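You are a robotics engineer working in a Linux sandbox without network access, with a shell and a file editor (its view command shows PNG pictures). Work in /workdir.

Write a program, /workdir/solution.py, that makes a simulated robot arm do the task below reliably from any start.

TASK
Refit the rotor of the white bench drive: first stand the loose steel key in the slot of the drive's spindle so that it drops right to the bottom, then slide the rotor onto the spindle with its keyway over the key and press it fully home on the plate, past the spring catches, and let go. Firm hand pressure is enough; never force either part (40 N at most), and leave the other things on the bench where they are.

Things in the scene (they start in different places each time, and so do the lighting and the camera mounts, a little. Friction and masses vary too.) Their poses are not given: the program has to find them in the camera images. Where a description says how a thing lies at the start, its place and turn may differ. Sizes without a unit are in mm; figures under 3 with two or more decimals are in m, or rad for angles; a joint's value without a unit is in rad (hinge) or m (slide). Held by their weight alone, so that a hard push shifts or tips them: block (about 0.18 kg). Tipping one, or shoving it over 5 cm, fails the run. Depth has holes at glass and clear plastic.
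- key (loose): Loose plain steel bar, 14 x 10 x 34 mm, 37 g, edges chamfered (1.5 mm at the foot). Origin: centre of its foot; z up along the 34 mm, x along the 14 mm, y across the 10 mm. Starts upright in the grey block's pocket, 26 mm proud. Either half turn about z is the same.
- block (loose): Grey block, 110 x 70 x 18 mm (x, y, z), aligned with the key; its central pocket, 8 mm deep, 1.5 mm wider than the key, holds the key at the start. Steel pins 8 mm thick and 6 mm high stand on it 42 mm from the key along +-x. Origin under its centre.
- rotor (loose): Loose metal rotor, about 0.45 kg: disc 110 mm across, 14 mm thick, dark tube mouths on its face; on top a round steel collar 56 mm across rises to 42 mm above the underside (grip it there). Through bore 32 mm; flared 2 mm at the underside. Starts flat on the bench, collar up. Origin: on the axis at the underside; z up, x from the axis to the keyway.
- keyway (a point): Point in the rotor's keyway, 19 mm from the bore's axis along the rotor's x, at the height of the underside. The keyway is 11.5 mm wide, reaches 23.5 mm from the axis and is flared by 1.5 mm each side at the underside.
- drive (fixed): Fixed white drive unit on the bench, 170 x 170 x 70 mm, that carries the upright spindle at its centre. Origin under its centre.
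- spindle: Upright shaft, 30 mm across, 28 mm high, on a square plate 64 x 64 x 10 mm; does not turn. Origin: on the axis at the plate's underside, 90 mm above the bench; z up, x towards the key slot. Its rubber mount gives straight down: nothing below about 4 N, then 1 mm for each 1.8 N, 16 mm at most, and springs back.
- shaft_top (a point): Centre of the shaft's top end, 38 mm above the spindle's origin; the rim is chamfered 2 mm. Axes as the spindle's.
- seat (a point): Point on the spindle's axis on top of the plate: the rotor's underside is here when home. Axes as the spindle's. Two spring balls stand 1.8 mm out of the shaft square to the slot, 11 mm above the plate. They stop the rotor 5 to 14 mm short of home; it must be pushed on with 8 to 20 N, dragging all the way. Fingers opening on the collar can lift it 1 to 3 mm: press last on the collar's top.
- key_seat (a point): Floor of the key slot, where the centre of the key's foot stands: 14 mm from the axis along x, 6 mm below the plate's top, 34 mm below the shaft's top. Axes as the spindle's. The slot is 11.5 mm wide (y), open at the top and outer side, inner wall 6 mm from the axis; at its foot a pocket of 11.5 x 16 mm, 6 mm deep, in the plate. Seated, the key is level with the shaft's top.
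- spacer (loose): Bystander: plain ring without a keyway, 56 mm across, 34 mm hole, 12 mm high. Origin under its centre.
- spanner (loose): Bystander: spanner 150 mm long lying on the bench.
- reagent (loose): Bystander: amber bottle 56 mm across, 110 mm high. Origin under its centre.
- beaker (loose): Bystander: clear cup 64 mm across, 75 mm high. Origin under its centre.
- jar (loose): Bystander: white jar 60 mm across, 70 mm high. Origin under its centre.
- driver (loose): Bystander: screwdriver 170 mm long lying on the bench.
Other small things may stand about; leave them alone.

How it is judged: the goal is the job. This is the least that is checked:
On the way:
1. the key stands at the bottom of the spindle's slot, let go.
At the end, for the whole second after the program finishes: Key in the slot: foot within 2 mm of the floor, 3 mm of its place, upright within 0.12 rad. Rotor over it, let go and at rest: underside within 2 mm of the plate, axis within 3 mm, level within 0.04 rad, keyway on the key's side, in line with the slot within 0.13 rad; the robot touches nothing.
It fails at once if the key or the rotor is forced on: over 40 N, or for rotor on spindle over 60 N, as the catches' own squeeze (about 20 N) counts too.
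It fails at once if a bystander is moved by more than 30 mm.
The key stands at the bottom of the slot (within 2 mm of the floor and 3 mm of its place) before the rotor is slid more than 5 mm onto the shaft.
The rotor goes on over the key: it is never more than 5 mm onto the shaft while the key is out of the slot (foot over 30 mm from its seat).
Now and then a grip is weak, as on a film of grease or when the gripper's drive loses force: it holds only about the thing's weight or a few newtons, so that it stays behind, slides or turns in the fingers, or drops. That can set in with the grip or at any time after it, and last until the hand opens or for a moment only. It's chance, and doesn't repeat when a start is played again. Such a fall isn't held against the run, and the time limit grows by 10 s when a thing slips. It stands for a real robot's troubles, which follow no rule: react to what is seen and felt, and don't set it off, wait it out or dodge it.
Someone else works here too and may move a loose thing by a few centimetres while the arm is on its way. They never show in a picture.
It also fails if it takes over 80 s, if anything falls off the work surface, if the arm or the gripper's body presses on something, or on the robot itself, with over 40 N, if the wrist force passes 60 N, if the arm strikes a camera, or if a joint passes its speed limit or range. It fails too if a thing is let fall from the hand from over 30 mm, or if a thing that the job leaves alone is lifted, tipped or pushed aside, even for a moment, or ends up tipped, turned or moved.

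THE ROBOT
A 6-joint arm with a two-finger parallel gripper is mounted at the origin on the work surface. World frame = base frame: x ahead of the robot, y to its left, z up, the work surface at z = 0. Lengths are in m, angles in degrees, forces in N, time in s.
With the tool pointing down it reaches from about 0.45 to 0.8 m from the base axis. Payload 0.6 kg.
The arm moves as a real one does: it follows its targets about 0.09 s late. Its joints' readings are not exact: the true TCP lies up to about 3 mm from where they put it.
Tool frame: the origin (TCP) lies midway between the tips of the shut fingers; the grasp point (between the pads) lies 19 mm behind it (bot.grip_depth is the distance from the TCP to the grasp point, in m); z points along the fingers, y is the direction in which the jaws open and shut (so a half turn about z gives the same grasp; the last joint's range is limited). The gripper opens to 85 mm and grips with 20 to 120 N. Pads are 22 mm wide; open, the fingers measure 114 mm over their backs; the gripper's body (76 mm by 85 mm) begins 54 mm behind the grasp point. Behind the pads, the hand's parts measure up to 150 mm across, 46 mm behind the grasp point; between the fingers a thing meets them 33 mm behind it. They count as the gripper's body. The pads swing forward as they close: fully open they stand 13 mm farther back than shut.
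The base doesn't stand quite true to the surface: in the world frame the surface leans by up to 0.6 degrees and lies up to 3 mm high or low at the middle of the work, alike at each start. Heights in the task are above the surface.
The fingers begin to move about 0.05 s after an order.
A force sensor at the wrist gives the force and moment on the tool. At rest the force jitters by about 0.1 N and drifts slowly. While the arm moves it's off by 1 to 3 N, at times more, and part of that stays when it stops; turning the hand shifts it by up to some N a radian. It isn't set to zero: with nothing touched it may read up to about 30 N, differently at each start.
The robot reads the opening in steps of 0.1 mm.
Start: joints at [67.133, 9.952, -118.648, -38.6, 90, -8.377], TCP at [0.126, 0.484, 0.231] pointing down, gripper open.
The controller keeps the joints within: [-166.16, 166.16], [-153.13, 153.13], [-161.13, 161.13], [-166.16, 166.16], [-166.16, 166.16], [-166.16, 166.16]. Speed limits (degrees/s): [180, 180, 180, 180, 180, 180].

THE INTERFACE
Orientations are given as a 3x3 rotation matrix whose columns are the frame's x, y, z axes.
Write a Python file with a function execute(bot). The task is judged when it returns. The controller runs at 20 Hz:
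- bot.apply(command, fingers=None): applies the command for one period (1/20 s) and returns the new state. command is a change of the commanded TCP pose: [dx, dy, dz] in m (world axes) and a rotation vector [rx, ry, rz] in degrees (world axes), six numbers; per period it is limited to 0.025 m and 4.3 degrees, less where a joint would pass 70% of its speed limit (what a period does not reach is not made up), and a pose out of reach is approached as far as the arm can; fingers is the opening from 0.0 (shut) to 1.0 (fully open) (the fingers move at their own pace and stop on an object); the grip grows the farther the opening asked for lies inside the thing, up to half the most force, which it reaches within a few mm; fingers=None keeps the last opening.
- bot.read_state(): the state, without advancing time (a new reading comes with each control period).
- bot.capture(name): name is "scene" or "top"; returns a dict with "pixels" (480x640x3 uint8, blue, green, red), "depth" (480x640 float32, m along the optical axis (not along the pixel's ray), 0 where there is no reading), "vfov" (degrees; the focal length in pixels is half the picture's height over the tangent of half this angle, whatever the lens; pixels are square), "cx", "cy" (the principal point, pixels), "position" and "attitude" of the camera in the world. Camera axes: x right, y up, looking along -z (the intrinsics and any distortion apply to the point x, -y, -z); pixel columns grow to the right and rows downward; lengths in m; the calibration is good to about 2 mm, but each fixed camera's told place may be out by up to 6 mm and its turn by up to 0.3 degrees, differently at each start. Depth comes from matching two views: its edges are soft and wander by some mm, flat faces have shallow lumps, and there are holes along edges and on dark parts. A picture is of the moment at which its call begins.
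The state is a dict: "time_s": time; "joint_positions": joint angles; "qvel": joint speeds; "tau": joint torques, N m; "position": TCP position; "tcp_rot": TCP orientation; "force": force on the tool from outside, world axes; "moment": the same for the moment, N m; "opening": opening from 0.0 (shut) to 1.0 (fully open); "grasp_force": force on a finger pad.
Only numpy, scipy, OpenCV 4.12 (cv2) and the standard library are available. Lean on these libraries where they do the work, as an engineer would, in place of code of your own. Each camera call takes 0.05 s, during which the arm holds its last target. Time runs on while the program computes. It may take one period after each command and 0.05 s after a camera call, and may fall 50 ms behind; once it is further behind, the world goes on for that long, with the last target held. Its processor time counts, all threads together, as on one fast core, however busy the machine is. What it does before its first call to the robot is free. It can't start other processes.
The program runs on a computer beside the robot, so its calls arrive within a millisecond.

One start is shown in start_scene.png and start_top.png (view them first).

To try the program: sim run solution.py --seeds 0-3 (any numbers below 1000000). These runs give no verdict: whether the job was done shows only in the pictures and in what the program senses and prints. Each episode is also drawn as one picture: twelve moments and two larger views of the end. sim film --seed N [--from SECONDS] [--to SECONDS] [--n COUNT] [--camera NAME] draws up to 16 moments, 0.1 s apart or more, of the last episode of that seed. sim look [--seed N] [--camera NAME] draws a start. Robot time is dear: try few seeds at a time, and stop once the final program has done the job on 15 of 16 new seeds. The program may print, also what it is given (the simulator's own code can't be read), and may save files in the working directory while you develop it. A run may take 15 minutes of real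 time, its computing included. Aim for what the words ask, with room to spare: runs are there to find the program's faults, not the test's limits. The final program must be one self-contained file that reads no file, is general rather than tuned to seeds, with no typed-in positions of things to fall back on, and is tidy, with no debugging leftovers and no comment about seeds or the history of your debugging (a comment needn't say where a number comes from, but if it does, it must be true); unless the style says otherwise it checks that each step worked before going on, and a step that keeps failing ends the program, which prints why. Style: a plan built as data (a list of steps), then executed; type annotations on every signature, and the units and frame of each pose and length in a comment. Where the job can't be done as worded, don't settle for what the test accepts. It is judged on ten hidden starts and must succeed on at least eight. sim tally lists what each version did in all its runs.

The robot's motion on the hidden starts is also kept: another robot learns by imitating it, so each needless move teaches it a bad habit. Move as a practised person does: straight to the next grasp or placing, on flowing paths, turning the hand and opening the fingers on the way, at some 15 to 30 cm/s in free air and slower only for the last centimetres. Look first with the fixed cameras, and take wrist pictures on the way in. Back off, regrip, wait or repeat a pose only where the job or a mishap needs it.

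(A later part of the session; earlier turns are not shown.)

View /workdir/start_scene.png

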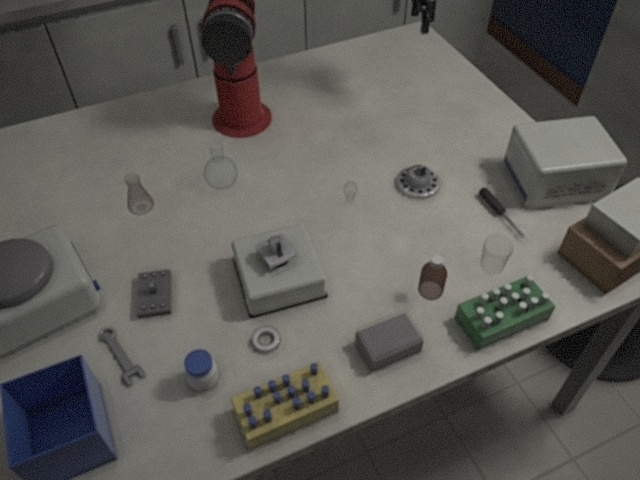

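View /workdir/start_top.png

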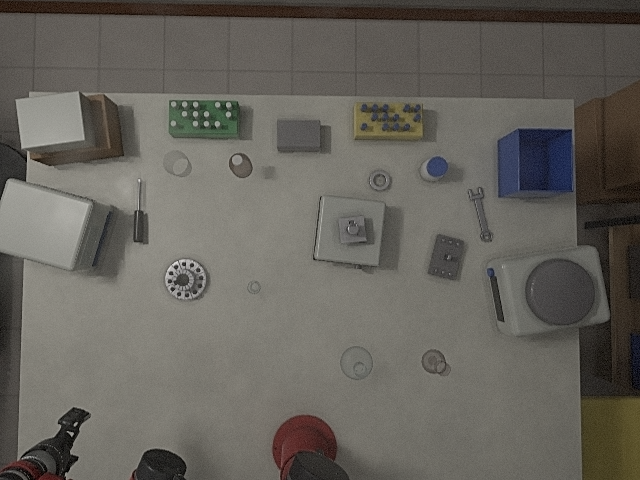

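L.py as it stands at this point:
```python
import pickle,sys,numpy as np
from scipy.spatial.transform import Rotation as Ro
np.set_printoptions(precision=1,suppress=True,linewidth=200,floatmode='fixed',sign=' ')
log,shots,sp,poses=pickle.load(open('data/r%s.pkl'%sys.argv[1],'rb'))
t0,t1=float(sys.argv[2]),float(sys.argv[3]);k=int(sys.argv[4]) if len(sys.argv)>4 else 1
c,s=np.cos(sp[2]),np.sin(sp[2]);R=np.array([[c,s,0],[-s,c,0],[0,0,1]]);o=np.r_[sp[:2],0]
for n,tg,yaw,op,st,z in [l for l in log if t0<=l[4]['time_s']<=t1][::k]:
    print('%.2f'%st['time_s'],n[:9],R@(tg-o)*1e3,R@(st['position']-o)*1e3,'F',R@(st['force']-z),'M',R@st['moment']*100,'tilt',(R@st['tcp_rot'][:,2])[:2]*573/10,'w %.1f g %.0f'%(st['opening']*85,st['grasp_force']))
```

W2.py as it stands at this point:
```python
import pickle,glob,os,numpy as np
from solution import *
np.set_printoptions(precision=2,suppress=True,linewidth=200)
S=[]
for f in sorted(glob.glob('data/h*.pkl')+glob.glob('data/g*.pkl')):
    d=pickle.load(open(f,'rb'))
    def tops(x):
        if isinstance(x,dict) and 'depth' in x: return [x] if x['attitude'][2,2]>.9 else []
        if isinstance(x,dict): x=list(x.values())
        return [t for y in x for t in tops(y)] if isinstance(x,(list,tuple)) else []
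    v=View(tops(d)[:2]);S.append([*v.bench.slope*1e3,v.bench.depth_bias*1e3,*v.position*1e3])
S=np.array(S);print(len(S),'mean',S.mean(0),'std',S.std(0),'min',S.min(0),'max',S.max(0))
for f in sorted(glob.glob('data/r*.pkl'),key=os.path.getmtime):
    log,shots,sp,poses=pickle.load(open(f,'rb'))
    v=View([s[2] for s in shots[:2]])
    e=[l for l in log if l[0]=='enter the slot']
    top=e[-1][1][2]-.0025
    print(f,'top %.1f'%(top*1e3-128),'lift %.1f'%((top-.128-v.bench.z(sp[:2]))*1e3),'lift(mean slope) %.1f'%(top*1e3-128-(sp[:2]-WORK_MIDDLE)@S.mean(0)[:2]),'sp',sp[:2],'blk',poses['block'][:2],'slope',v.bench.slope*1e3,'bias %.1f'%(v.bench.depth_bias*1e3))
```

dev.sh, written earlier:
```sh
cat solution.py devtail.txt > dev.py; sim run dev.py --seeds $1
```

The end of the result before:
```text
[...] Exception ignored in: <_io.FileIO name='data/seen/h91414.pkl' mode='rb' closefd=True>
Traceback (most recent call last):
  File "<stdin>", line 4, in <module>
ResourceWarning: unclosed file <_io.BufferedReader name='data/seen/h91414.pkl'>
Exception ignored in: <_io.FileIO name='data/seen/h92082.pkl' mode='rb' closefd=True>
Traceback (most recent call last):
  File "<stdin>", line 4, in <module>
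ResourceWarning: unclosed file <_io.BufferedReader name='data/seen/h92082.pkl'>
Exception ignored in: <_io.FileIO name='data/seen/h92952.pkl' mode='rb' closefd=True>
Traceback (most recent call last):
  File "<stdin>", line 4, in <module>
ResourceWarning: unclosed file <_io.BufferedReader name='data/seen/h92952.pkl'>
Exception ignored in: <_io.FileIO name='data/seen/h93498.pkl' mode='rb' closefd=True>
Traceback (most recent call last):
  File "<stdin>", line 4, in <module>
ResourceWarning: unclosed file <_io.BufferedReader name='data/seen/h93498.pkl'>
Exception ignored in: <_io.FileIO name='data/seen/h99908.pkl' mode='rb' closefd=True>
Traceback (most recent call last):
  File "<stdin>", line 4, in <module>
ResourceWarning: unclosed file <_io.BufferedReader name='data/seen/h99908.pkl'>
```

```bash
cd /workdir && cp $(ls -t pics/film_*_600.png | head -1) vb.png; sim film --seed 600 --from 2.6 --to 6.4 --n 16 | tee o.txt; cp $(awk '{print $2}' o.txt) vc.png; sh dev.sh 604 | tee o.txt
```

View /workdir/vb.png

View /workdir/vc.png

```text
picture: /workdir/pics/part_3_600.png
seed 604: ran (28.3 s, 0.1 s of it while the program computed)
  peaks (forces smoothed over 0.04 s; joint_speed as a share of its limit): {'wrist_N': 22.12, 'joint_speed': 0.38}; upsets: ['rotor was moved 19 mm at 11.1 s']
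  printed:
     0.00 survey             p[124.9 482.5 227.3] yaw75 F[0. 0. 0.] w85.0 g0 off[0. 0. 0. 0.] lift2.6
     4.65 pick the key       p[ 463.8 -268.2   38.2] yaw21 F[0.1 0.1 1. ] w7.4 g60 off[ 0.2  1.1 -2.5  0.9] lift2.6
     8.55 enter the slot     p[508.8  -2.2 132.5] yaw-8 F[-0.3 -0.7 -0.4] w7.4 g60 off[ 0.  -0.1  1.1  1.2] lift3.1
     9.90 drop the key       p[509.4  -2.9 131.7] yaw-8 F[-0.3  0.1  0.4] w1.0 g0 off[ 0.  -0.1  1.1  1.2] lift3.1
    12.70 reach for the rotor p[569.1 276.5  18.5] yaw-8 F[ 0.1  0.3 -0.3] w78.0 g0 off[-0.5  1.9 -5.1  3.3] lift3.1
    12.70 check the view     p[569.1 276.5  18.5] yaw-8 F[ 0.1  0.3 -0.3] w78.0 g0 off[-0.5  1.9 -5.1  3.3] lift3.1
    12.70 check the key      p[569.1 276.5  18.5] yaw-8 F[ 0.1  0.3 -0.3] w78.0 g0 off[-0.5  1.9 -5.1  3.3] lift3.1
    13.20 grip the rotor     p[570.9 277.6  19.8] yaw-8 F[0.3 0.9 4.1] w53.8 g65 off[-0.5  1.9 -5.1  3.3] lift3.1
          slide False shift 1.7 -0.0 depth 1.9 shade -0.26 [0.02 0.02]
          slide False shift 1.8 0.1 depth 2.0 shade -0.26 [0.02 0.02]
          slide False shift 1.9 -0.0 depth 1.9 shade -0.26 [0.02 0.02]
          slide False shift 1.7 0.1 depth 1.9 shade -0.26 [0.02 0.02]
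          slide True shift -0.8 -3.0 depth 27.5 shade -0.26 [0.02 0.02]
    23.60 thread the rotor   p[491.2  -2.6 119.3] yaw-143 F[-1.7  1.2  8.1] w53.8 g65 off[-0.5  1.9 -5.1  3.3] lift3.1
    24.65 release the rotor  p[490.8  -2.9 154.3] yaw-143 F[ 0.1 -0.3  0.2] w44.3 g0 off[-0.5  1.9 -5.1  3.3] lift3.1
          short -1.1 at 26.4 N
    25.90 press home         p[492.2  -2.8 129.7] yaw-143 F[-2.8 -0.3 22. ] w38.1 g11 off[-0.5  1.9 -5.1  3.3] lift3.1
    26.90 withdraw           p[490.9  -2.6 182.9] yaw-143 F[ 0.2 -0.   0.2] w38.1 g0 off[-0.5  1.9 -5.1  3.3] lift3.1
    The key is seated and the rotor is home.
    WEAK [] [] 0
    tag 27551
seed 604 drawn, picture: /workdir/pics/film_241_604.png
1 run
```

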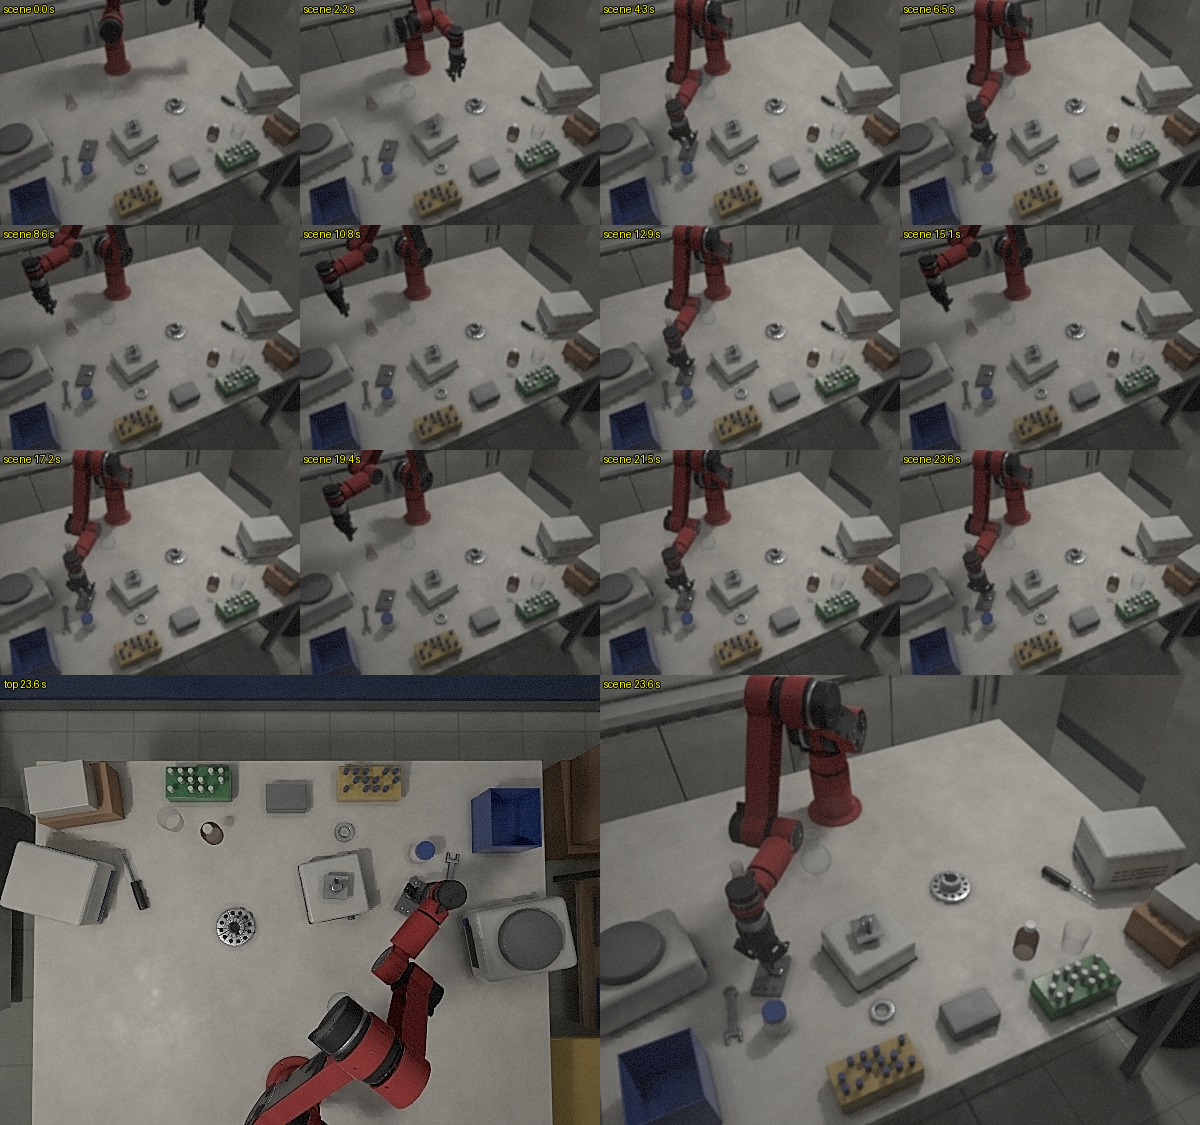

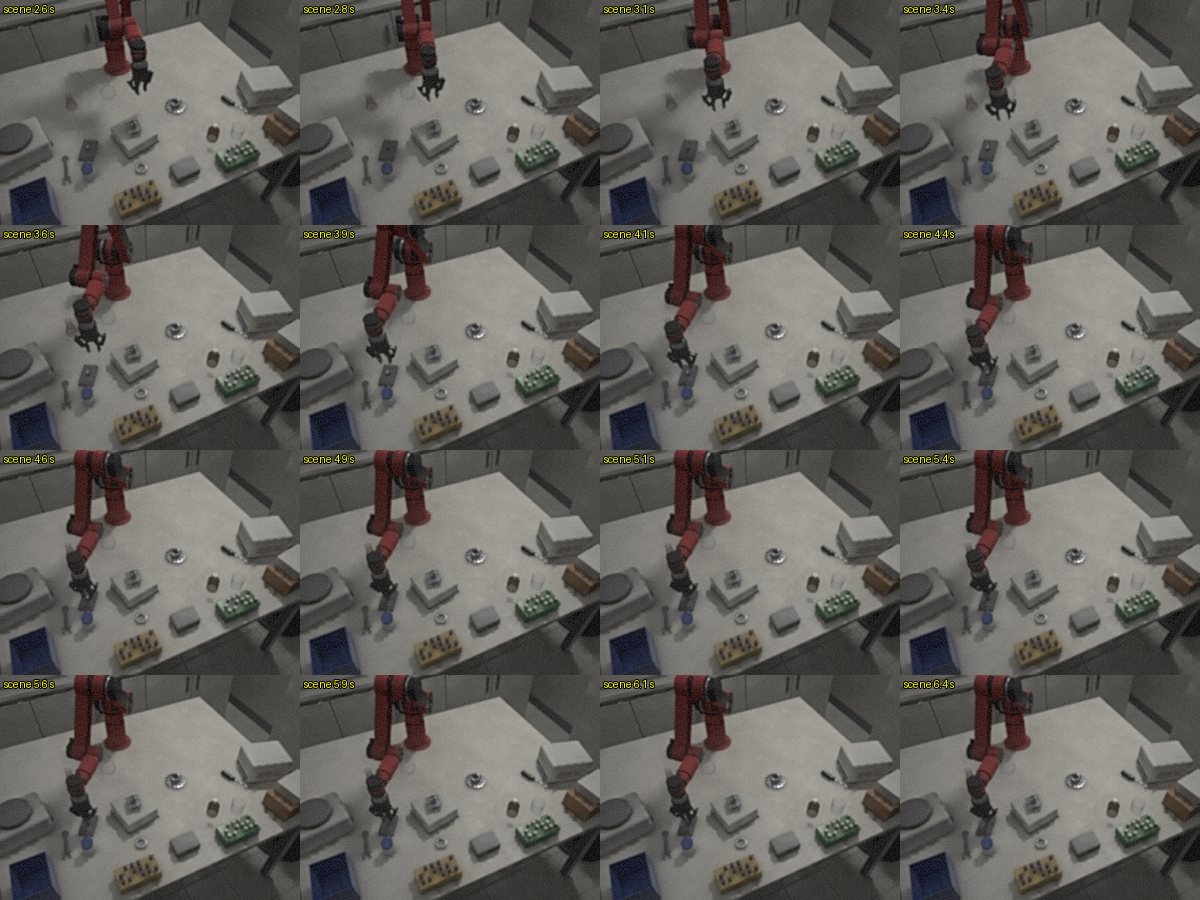

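```bash
cd /workdir && sed 's/    try: _exec(B)/    PLAN[3].attempts=1;PLAN[2].attempts=1;PLAN[:]=PLAN[:6]\n    try: _exec(B)/' devtail.txt > t.txt && cat solution.py t.txt > dev.py && sim run dev.py --seeds 600 | tee o.txt; T=$(grep tag o.txt | awk '{print $2}'); python3 L.py $T 4.4 6.2; python3 W2.py | tail -7
```

```text
seed 600: ran (11.24 s, 0.09 s of it while the program computed)
  peaks (forces smoothed over 0.04 s; joint_speed as a share of its limit): {'wrist_N': 5.91, 'joint_speed': 0.23}
  printed:
     0.00 survey             p[124.9 482.5 227.3] yaw75 F[0. 0. 0.] w85.0 g0 off[0. 0. 0. 0.] lift2.6
     4.94 pick the key       p[ 542.  -338.9   39.1] yaw-30 F[-0.2  0.   0.9] w7.4 g60 off[-7.1  1.5  4.7 -0.2] lift2.6
     8.64 enter the slot     p[ 579.5 -114.6  132.7] yaw-4 F[-0.1 -0.1 -0.1] w7.4 g60 off[-7.1  1.8  4.2  0.1] lift2.9
     9.84 drop the key       p[ 579.6 -115.   132.1] yaw-4 F[-0.3 -0.1  0.4] w1.0 g0 off[-7.1  1.8  4.2  0.1] lift2.9
    The key is seated and the rotor is home.
    WEAK [] [] 0
    tag 70882
seed 600 drawn, picture: /workdir/pics/film_242_600.png
1 run
4.44 pick the  [  -0.1 -229.2   40.0] [  -0.5 -229.9   43.5] F [ 0.7  0.1  0.1] M [ 9.4 -4.1  0.2] tilt [-0.0 -0.0] w 34.0 g 0
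4.49 pick the  [  -0.1 -229.2   38.8] [  -0.9 -229.4   40.6] F [ 0.7  0.6 -0.4] M [ 9.3 -1.7  0.4] tilt [-0.1  0.1] w 34.0 g 0
4.54 pick the  [  -0.1 -229.2   38.8] [  -1.0 -229.2   38.8] F [-0.2 -0.1 -0.4] M [ 9.0 -2.7  1.3] tilt [-0.1  0.1] w 34.0 g 0
4.59 pick the  [  -0.1 -229.2   38.8] [  -0.8 -229.2   38.3] F [-0.5  0.1 -0.3] M [10.8 -2.7  0.8] tilt [-0.1  0.1] w 30.1 g 0
4.64 pick the  [  -0.1 -229.2   38.8] [  -0.4 -229.3   38.7] F [-0.1  0.0  0.0] M [ 9.2 -1.9 -1.0] tilt [-0.0  0.0] w 25.9 g 0
4.69 pick the  [  -0.1 -229.2   38.8] [   0.1 -229.5   39.2] F [ 0.2  0.1  0.4] M [ 8.2 -4.1 -0.0] tilt [ 0.0 -0.0] w 21.5 g 0
4.74 pick the  [  -0.1 -229.2   38.8] [   0.1 -229.5   39.2] F [-0.4  0.0  0.4] M [ 8.5 -2.5  0.2] tilt [ 0.0 -0.0] w 17.3 g 0
4.79 pick the  [  -0.1 -229.2   38.8] [  -0.1 -229.3   38.9] F [-0.3  0.4 -0.2] M [10.6 -1.9 -0.2] tilt [ 0.0 -0.0] w 13.1 g 0
4.84 pick the  [  -0.1 -229.2   38.8] [   0.0 -229.4   39.0] F [-0.1  0.1 -0.3] M [ 9.8 -3.2  0.4] tilt [ 0.0 -0.0] w 9.2 g 20
4.89 pick the  [  -0.1 -229.2   38.8] [   0.2 -229.4   39.2] F [-0.1 -0.2 -0.1] M [ 9.4 -3.1  0.7] tilt [ 0.0 -0.0] w 7.4 g 60
4.94 pick the  [  -0.1 -229.2   38.8] [   0.1 -229.4   39.1] F [-0.2  0.0  0.9] M [ 7.9 -3.6  0.7] tilt [ 0.0 -0.0] w 7.4 g 60
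4.99 enter the [  -0.1 -229.2   40.1] [   0.1 -229.4   39.1] F [-0.2 -0.4  0.3] M [ 7.6 -4.2  1.0] tilt [ 0.0 -0.0] w 7.4 g 60
5.04 enter the [  -0.1 -229.2   41.8] [  -0.0 -229.3   39.2] F [ 0.4 -0.1 -0.3] M [ 9.4 -2.5  0.4] tilt [ 0.0 -0.0] w 7.4 g 60
5.09 enter the [  -0.1 -229.2   44.7] [  -0.4 -229.1   39.9] F [-0.7  0.2 -1.5] M [ 9.5 -2.2  0.3] tilt [-0.1  0.0] w 7.4 g 60
5.14 enter the [  -0.1 -229.2   48.4] [  -0.5 -229.0   42.1] F [-0.7  0.2 -1.6] M [10.9 -2.8  1.7] tilt [-0.1  0.1] w 7.4 g 60
5.19 enter the [  -0.1 -229.2   53.6] [  -0.3 -229.1   45.6] F [ 0.1  0.5 -0.7] M [ 8.0 -3.4  1.7] tilt [-0.1  0.0] w 7.4 g 60
5.24 enter the [  -0.1 -229.2   60.3] [  -0.3 -229.2   50.1] F [-0.0 -0.1 -1.2] M [ 8.1 -2.6 -0.4] tilt [-0.1  0.0] w 7.4 g 60
5.29 enter the [  -0.1 -229.2   68.4] [  -0.4 -229.0   55.8] F [-0.1  0.0 -1.2] M [10.1 -3.4  1.2] tilt [-0.1  0.1] w 7.4 g 60
5.34 enter the [  -0.1 -229.2   78.1] [  -0.5 -228.9   63.0] F [-0.5 -0.1 -0.7] M [ 9.0 -3.5  0.4] tilt [-0.1  0.1] w 7.4 g 60
5.39 enter the [  -0.1 -228.9   89.2] [  -0.7 -228.9   71.7] F [-0.2 -0.9 -1.0] M [ 8.9 -4.8  0.3] tilt [-0.1  0.1] w 7.4 g 60
5.44 enter the [   0.0 -227.7  101.9] [  -1.1 -228.5   81.5] F [-0.2 -0.9 -1.8] M [ 8.4 -2.8  1.1] tilt [-0.2  0.1] w 7.4 g 60
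5.49 enter the [   0.3 -225.2  115.0] [  -1.4 -227.8   92.8] F [-0.3 -0.7 -1.3] M [ 6.4 -0.9  0.2] tilt [-0.2  0.1] w 7.4 g 60
5.54 enter the [   0.6 -221.6  126.7] [  -1.0 -226.4  105.9] F [-0.7 -0.5 -0.6] M [ 5.6 -1.3  0.4] tilt [-0.1  0.1] w 7.4 g 60
5.59 enter the [   1.1 -216.9  137.1] [   0.0 -224.1  119.6] F [-1.0  0.7 -0.6] M [ 5.3 -3.0  1.7] tilt [ 0.0 -0.0] w 7.4 g 60
5.64 enter the [   1.6 -211.2  146.4] [   1.0 -220.5  132.0] F [-0.5 -0.7  0.6] M [ 6.5 -3.2  1.6] tilt [ 0.2 -0.1] w 7.4 g 60
5.69 enter the [   2.3 -204.5  154.7] [   1.5 -215.5  142.3] F [-1.1 -0.4 -0.5] M [ 6.4 -1.7  0.3] tilt [ 0.2 -0.1] w 7.4 g 60
5.74 enter the [   3.5 -192.4  165.2] [   2.1 -209.3  151.2] F [-0.2 -1.5 -0.2] M [ 3.3 -4.3 -0.2] tilt [ 0.2 -0.1] w 7.4 g 60
5.84 enter the [   4.9 -177.7  173.6] [   5.7 -193.1  168.2] F [ 1.5  1.0  2.3] M [ 23.7 -18.0   0.8] tilt [ 0.5 -0.2] w 7.4 g 60
5.89 enter the [   6.1 -166.3  178.0] [   4.9 -187.0  172.1] F [-1.0 -3.4 -0.6] M [-12.1   2.6   0.1] tilt [ 0.3 -0.2] w 7.4 g 60
5.94 enter the [   7.3 -153.5  181.4] [   4.5 -175.5  175.4] F [-0.5 -1.6 -1.8] M [-0.1  5.2 -0.9] tilt [ 0.0 -0.0] w 7.4 g 60
5.99 enter the [   8.7 -139.8  183.6] [   6.7 -161.6  180.1] F [-0.5  1.5 -1.2] M [17.2 -4.3  1.4] tilt [ 0.1 -0.0] w 7.4 g 60
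6.04 enter the [  10.0 -125.9  184.8] [   8.6 -149.1  184.3] F [-0.2  0.2  0.6] M [ 6.4 -3.1 -0.4] tilt [ 0.2 -0.1] w 7.4 g 60
6.09 enter the [  11.4 -112.0  185.0] [   9.9 -135.7  186.4] F [-0.4 -1.2  1.1] M [ 5.3 -1.3 -0.1] tilt [ 0.3 -0.1] w 7.4 g 60
6.14 enter the [ 12.8 -98.1 184.9] [  10.9 -121.1  186.6] F [ 0.2 -0.4 -0.3] M [13.0 -2.6  0.6] tilt [ 0.1 -0.1] w 7.4 g 60
6.19 enter the [ 14.2 -84.2 184.8] [  11.8 -106.8  186.2] F [ 0.2  0.8 -0.8] M [12.6 -1.0 -0.1] tilt [ 0.1 -0.0] w 7.4 g 60
data/r74514.pkl top 2.2 lift 2.8 lift(mean slope) 2.6 sp [0.5  0.11] blk [0.43 0.39] slope [-1.09 -6.19] bias 3.3
data/r48326.pkl top 2.5 lift 3.1 lift(mean slope) 3.0 sp [0.63 0.11] blk [0.42 0.38] slope [-0.14 -5.34] bias 0.8
data/r10947.pkl top 3.4 lift 3.3 lift(mean slope) 3.1 sp [ 0.55 -0.08] blk [0.59 0.22] slope [-1.88 -2.21] bias 5.3
data/r64586.pkl top 2.3 lift 2.3 lift(mean slope) 2.8 sp [0.64 0.12] blk [ 0.48 -0.15] slope [ 2.51 -1.79] bias 5.6
data/r13870.pkl top 3.4 lift 2.7 lift(mean slope) 2.9 sp [ 0.55 -0.12] blk [0.59 0.25] slope [ 2.76 -5.74] bias 3.8
data/r27551.pkl top 2.8 lift 3.1 lift(mean slope) 2.9 sp [0.49 0.  ] blk [ 0.46 -0.27] slope [ 4.99 -2.29] bias 4.8
data/r70882.pkl top 3.3 lift 2.9 lift(mean slope) 2.8 sp [ 0.56 -0.11] blk [ 0.53 -0.34] slope [-3.08 -3.54] bias -3.4
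```

```bash
cd /workdir && python3 -c "
import cv2,numpy as np
im=cv2.imread('vb.png')
c=lambda x,y,r:cv2.resize(im[y-r:y+r,x-r:x+r],(400,400),interpolation=cv2.INTER_CUBIC)
cv2.imwrite('va.png',np.clip(np.vstack([np.hstack([c(88,150,20),c(86,376,20),c(386,376,20),c(986,376,20)]),np.hstack([c(386,601,20),c(770,965,40),c(412,895,35),c(985,150,20)])])*1.7,0,255).astype('u1'))"
```

View /workdir/va.png

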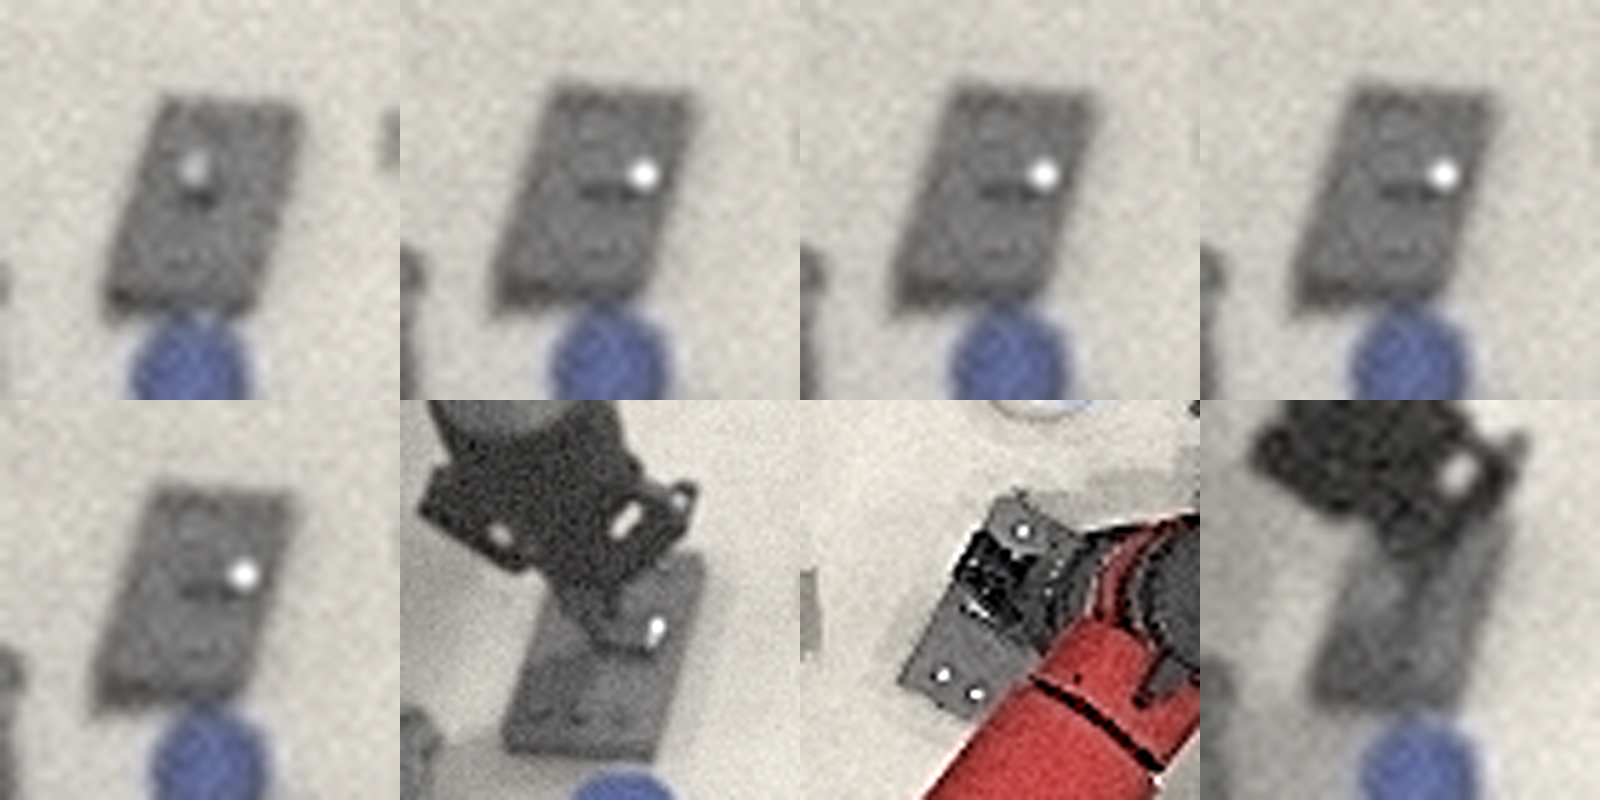

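```bash
cd /workdir && python3 L.py 21583 2.95 5.2 | cut -c1-100,125-200; python3 L.py 87325 2.6 4.6| cut -c1-100,125-200
```

```text
2.95 pick the  [-182.0  204.1   32.4] [-181.8  204.1   32.4] F [-0.3  0.3 -0.4] M [-61.7 -16.7  -6.91 g 0
3.00 pick the  [-182.0  204.1   32.4] [-181.7  204.3   32.6] F [ 0.1  0.1 -0.3] M [-63.1 -18.9  -6.7 g 22
3.05 pick the  [-182.0  204.1   32.4] [-181.7  204.3   32.6] F [ 0.0  0.0 -0.1] M [-62.6 -18.6  -6.5 g 59
3.10 pick the  [-182.0  204.1   32.4] [-181.7  204.3   32.6] F [-0.0 -0.0  0.2] M [-62.7 -17.9  -7.6 g 59
3.15 enter the [-182.0  204.1   33.6] [-181.6  204.3   32.7] F [-0.0 -0.3  0.1] M [-65.7 -24.0  -7.6 g 59
3.20 enter the [-182.0  204.1   35.4] [-181.7  204.1   32.7] F [ 0.3 -0.0 -0.7] M [-61.5 -21.4  -6.4 g 50
3.25 enter the [-182.0  204.1   38.3] [-182.1  203.8   33.4] F [-0.2 -0.0 -1.2] M [-63.8 -19.0  -5.7 g 17
3.30 look for  [-182.0  204.1   38.3] [-182.1  203.8   35.6] F [-0.4 -0.8 -0.9] M [-66.5 -18.5  -6.2 g 15
3.35 look for  [-182.0  204.1   38.3] [-181.4  204.8   38.6] F [ 0.2  0.2  0.6] M [-63.1 -21.5  -6.7 g 14
3.40 look for  [-182.0  204.1   38.3] [-181.2  205.4   40.0] F [ 0.1  0.3  0.8] M [-59.0 -19.9  -6.2 g 14
3.45 look for  [-182.0  204.1   37.0] [-181.6  204.8   39.2] F [-0.1 -0.1  0.0] M [-60.4 -17.7  -6.4 g 14
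3.50 look for  [-182.0  204.1   35.8] [-181.9  204.3   38.4] F [-0.6 -0.5 -0.0] M [-64.2 -17.7  -5.2 g 14
3.55 look for  [-182.0  204.1   34.5] [-181.7  204.5   37.7] F [-0.5  0.4  0.5] M [-61.8 -21.8  -5.5 g 14
3.60 look for  [-182.0  204.1   33.3] [-181.8  204.3   36.2] F [-0.1  0.1  0.1] M [-60.6 -18.5  -6.9 g 14
3.65 look for  [-182.0  204.1   32.0] [-182.1  203.9   34.3] F [-0.1  0.0  0.3] M [-62.7 -16.8  -6.8 g 14
3.70 look for  [-182.0  204.1   32.0] [-182.2  203.7   32.7] F [ 0.4  0.4  0.1] M [-56.3 -22.2  -6.3 g 14
3.75 look for  [-182.0  204.1   32.0] [-181.9  204.2   32.7] F [-0.0  0.4  0.0] M [-60.9 -21.4  -7.2 g 61
3.80 look for  [-182.0  204.1   32.0] [-182.0  204.0   32.1] F [-0.3  0.1  0.5] M [-59.7 -17.6  -6.80 g 0
3.85 look for  [-182.0  204.1   32.0] [-182.3  203.6   31.5] F [-0.5 -0.0 -0.4] M [-63.2 -16.9  -7.28 g 0
3.90 look for  [-182.0  204.1   32.0] [-182.1  203.9   31.8] F [-0.4  0.2  0.2] M [-61.2 -19.4  -6.49 g 0
3.95 look for  [-182.0  204.1   32.0] [-182.0  204.0   32.1] F [-0.1  0.4  0.7] M [-61.1 -18.7  -5.30 g 0
4.00 look for  [-182.0  204.1   32.0] [-182.1  203.9   31.8] F [-0.5  0.3  0.6] M [-61.5 -19.2  -5.74 g 0
4.05 look for  [-182.0  204.1   32.0] [-182.2  203.8   31.7] F [-0.7  0.1  0.2] M [-61.0 -18.5  -5.94 g 0
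4.10 look for  [-182.0  204.1   33.2] [-182.1  204.0   32.0] F [ 0.0  0.2  0.4] M [-60.9 -18.2  -5.24 g 0
4.15 look for  [-182.0  204.1   35.1] [-182.1  203.9   32.1] F [ 0.1  0.0 -0.4] M [-59.5 -19.6  -6.64 g 0
4.20 look for  [-182.0  204.1   38.8] [-182.4  203.5   32.6] F [-0.2  0.0 -1.0] M [-62.8 -17.4  -5.64 g 0
4.25 look for  [-182.0  204.1   44.0] [-182.4  203.4   35.0] F [ 0.0  0.7 -1.3] M [-61.2 -19.4  -6.94 g 0
4.30 look for  [-182.0  204.1   50.8] [-182.2  203.6   39.6] F [-0.1  0.5 -0.7] M [-62.1 -19.2  -7.34 g 0
4.35 look for  [-182.0  204.1   59.0] [-182.1  203.9   46.0] F [ 0.0  0.6 -1.7] M [-61.6 -19.2  -8.24 g 0
4.40 look for  [-182.0  204.1   68.8] [-182.0  204.0   53.7] F [ 0.3  0.1 -1.1] M [-60.8 -18.3  -4.94 g 0
4.45 look for  [-182.0  204.1   80.0] [-182.0  204.0   62.6] F [ 0.4  0.4 -0.1] M [-60.1 -19.7  -6.94 g 0
4.50 look for  [-182.0  204.1   92.8] [-182.2  203.7   72.7] F [ 0.4 -0.5 -0.5] M [-62.0 -18.9  -7.24 g 0
4.55 look for  [-182.4  204.0  106.7] [-182.5  203.2   83.9] F [ 0.3 -0.1 -0.7] M [-60.9 -17.3  -5.74 g 0
4.60 look for  [-183.6  203.6  120.6] [-182.7  203.0   96.9] F [ 0.3 -0.2 -0.6] M [-62.2 -19.0  -7.04 g 0
4.65 look for  [-185.7  202.8  134.4] [-182.9  203.1  111.4] F [ 0.5 -0.2 -0.5] M [-60.8 -20.9  -6.14 g 0
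4.70 look for  [-188.9  201.8  148.0] [-184.1  203.0  126.1] F [ 1.5  0.2  0.5] M [-61.0 -22.4  -7.34 g 0
4.75 look for  [-193.2  200.3  161.0] [-186.5  202.3  140.2] F [ 0.8 -0.0 -0.4] M [-60.1 -22.5  -8.54 g 0
4.80 look for  [-198.6  198.5  172.8] [-190.1  201.0  153.6] F [ 0.6  0.0 -0.6] M [-60.1 -22.1 -10.04 g 0
4.85 look for  [-204.8  196.4  183.1] [-194.7  199.8  166.6] F [ 1.1 -0.0  0.6] M [-60.3 -21.8 -11.14 g 0
4.90 look for  [-211.9  194.0  192.4] [-200.0  198.5  178.9] F [ 0.3  0.6  0.6] M [-60.1 -21.2 -10.74 g 0
4.95 look for  [-220.0  191.2  200.6] [-206.5  196.4  189.3] F [ 0.2  1.4  0.8] M [-59.4 -22.3 -12.84 g 0
5.00 look for  [-229.2  188.1  207.9] [-214.1  193.7  197.9] F [ 1.5  0.2  0.4] M [-59.2 -22.8 -12.94 g 0
5.05 look for  [-239.5  184.7  214.3] [-222.8  190.5  205.5] F [ 0.3  0.3  0.3] M [-60.2 -21.0 -13.14 g 0
5.10 look for  [-251.1  180.7  219.6] [-232.4  187.3  212.5] F [ 0.5 -0.8 -0.2] M [-59.0 -23.9 -13.04 g 0
5.15 look for  [-263.8  176.5  223.9] [-243.2  183.7  218.6] F [-0.0  0.3  0.5] M [-60.7 -23.1 -13.94 g 0
5.20 look for  [-276.7  172.1  226.9] [-255.1  179.8  223.7] F [-0.3  0.2 -0.2] M [-60.0 -22.3 -14.24 g 0
2.60 pick the  [-293.1  108.9   31.0] [-292.8  109.4   31.4] F [-0.3  0.3  0.9] M [-14.5  11.8 -57.7 g 23
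2.65 pick the  [-293.1  108.9   31.0] [-292.8  109.5   31.6] F [ 0.3  0.5  0.3] M [-10.6  10.1 -58.0 g 59
2.70 pick the  [-293.1  108.9   31.0] [-292.8  109.5   31.6] F [ 0.3  0.5  0.7] M [ -8.8  10.9 -58.3 g 59
2.75 enter the [-293.1  108.9   32.2] [-292.8  109.5   31.5] F [ 0.3  0.4  0.9] M [ -6.9   7.6 -57.2 g 59
2.80 enter the [-293.1  108.9   34.0] [-292.9  109.1   31.6] F [ 0.2  0.4 -0.5] M [ -9.2  11.4 -58.1 g 59
2.85 enter the [-293.1  108.9   36.9] [-293.3  108.3   32.2] F [ 0.1  0.2 -1.5] M [ -7.8   6.3 -58.2 g 19
2.90 look for  [-293.1  108.9   36.9] [-293.4  108.2   34.3] F [-0.5 -0.4 -1.1] M [-14.8  12.2 -57.6 g 6
2.95 look for  [-293.1  108.9   36.9] [-293.0  109.3   36.9] F [ 0.6  0.1  0.1] M [-16.3   2.0 -58.1 g 5
3.00 look for  [-293.1  108.9   36.9] [-292.9  109.5   37.6] F [-0.0 -0.0 -0.2] M [-10.8   9.2 -57.9 g 5
3.05 look for  [-293.1  108.9   35.6] [-293.2  108.9   37.1] F [-0.6 -0.4 -0.8] M [-14.2  13.3 -58.0 g 5
3.10 look for  [-293.1  108.9   34.4] [-293.1  109.1   36.9] F [-0.3 -0.2  0.2] M [-12.2  12.4 -57.8 g 5
3.15 look for  [-293.1  108.9   33.1] [-293.1  109.0   35.9] F [-0.7 -0.0  0.7] M [-10.4   9.4 -58.1 g 5
3.20 look for  [-293.1  108.9   31.9] [-293.4  108.4   34.1] F [-0.0 -0.3 -0.4] M [-13.4  13.1 -56.6 g 5
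3.25 look for  [-293.1  108.9   30.6] [-293.4  108.2   32.6] F [ 0.1 -0.1  0.0] M [-13.3  11.5 -58.9 g 5
3.30 look for  [-293.1  108.9   30.6] [-293.4  108.3   31.3] F [-0.1 -0.4  0.2] M [-12.7  11.5 -59.4 g 5
3.35 look for  [-293.1  108.9   30.6] [-293.1  109.1   31.3] F [-0.3  0.1  0.4] M [-14.7  12.0 -58.8 g 62
3.40 look for  [-293.1  108.9   30.6] [-293.1  109.0   30.8] F [ 0.1  0.2 -0.3] M [-10.1   9.9 -57.62 g 0
3.45 look for  [-293.1  108.9   30.6] [-293.3  108.6   30.5] F [-0.0 -0.3 -0.5] M [-15.2  13.0 -58.40 g 0
3.50 look for  [-293.1  108.9   30.6] [-293.2  108.8   30.7] F [-0.5 -0.1 -0.1] M [-11.4  10.4 -58.21 g 0
3.55 look for  [-293.1  108.9   30.6] [-293.1  108.9   30.7] F [ 0.1 -0.1  0.2] M [-10.2   9.8 -57.53 g 0
3.60 look for  [-293.1  108.9   30.6] [-293.3  108.7   30.5] F [-0.2 -0.4 -0.2] M [-13.9  12.6 -57.67 g 0
3.65 look for  [-293.1  108.9   30.6] [-293.2  108.8   30.7] F [ 0.3  0.0  0.1] M [-11.6  11.9 -57.07 g 0
3.70 look for  [-293.1  108.9   31.9] [-293.1  108.8   30.7] F [-0.0 -0.1 -0.1] M [-10.9  11.2 -58.77 g 0
3.75 look for  [-293.1  108.9   33.7] [-293.3  108.5   30.7] F [-0.5  0.1 -0.2] M [-12.3  12.4 -57.77 g 0
3.80 look for  [-293.1  108.9   37.4] [-293.3  108.4   31.8] F [-0.1 -0.3 -0.4] M [-13.6  11.7 -58.87 g 0
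3.85 look for  [-293.1  108.9   42.6] [-293.2  108.6   34.5] F [-0.6  0.0 -1.2] M [-11.8  10.3 -58.37 g 0
3.90 look for  [-293.1  108.9   49.4] [-293.3  108.5   38.8] F [ 0.2 -0.2 -0.6] M [-13.2  11.1 -58.47 g 0
3.95 look for  [-293.1  108.9   57.6] [-293.3  108.5   44.6] F [-0.8 -0.6 -0.3] M [-11.8  12.0 -57.07 g 0
4.00 look for  [-293.1  108.9   67.4] [-293.3  108.5   51.9] F [ 0.6 -0.4 -0.5] M [-12.3   9.8 -57.67 g 0
4.05 look for  [-293.1  108.9   78.6] [-293.3  108.4   60.6] F [ 0.1 -0.7 -1.0] M [-10.6   9.7 -58.67 g 0
4.10 look for  [-293.1  108.9   91.4] [-293.5  108.0   70.8] F [ 0.2  0.2 -0.9] M [-10.9  10.3 -57.57 g 0
4.15 look for  [-293.4  108.9  105.3] [-293.8  107.4   82.1] F [ 0.2  0.6 -1.5] M [-13.7  11.0 -57.87 g 0
4.20 look for  [-294.3  109.1  119.3] [-293.9  107.2   95.2] F [-0.6  0.2 -2.0] M [-13.7  10.0 -57.87 g 0
4.25 look for  [-296.0  109.3  133.2] [-294.2  107.7  109.4] F [-0.6  0.1 -0.5] M [-12.2   8.4 -56.97 g 0
4.30 look for  [-298.4  109.6  146.9] [-295.3  108.1  123.7] F [ 0.6 -0.2  0.2] M [-12.2   7.9 -57.57 g 0
4.35 look for  [-301.9  110.1  160.5] [-297.2  108.3  137.7] F [-0.0 -0.1 -0.4] M [-12.0   7.5 -56.47 g 0
4.40 look for  [-306.6  110.7  173.5] [-300.0  108.5  151.3] F [ 0.8 -0.8  0.2] M [-13.7   6.7 -57.87 g 0
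4.45 look for  [-312.0  111.5  184.8] [-303.9  109.1  164.7] F [ 1.0 -1.2  0.9] M [-14.1   6.8 -56.67 g 0
4.50 look for  [-318.2  112.3  194.6] [-308.8  110.0  177.4] F [ 0.9 -0.3  0.6] M [-14.0   6.4 -56.97 g 0
4.55 look for  [-325.2  113.3  203.1] [-314.4  110.9  188.4] F [ 0.9 -0.9  1.4] M [-14.5   6.1 -55.97 g 0
4.60 look for  [-333.0  114.3  210.5] [-320.9  111.6  197.7] F [ 0.7 -0.8  1.0] M [-14.3   6.0 -56.67 g 0
```

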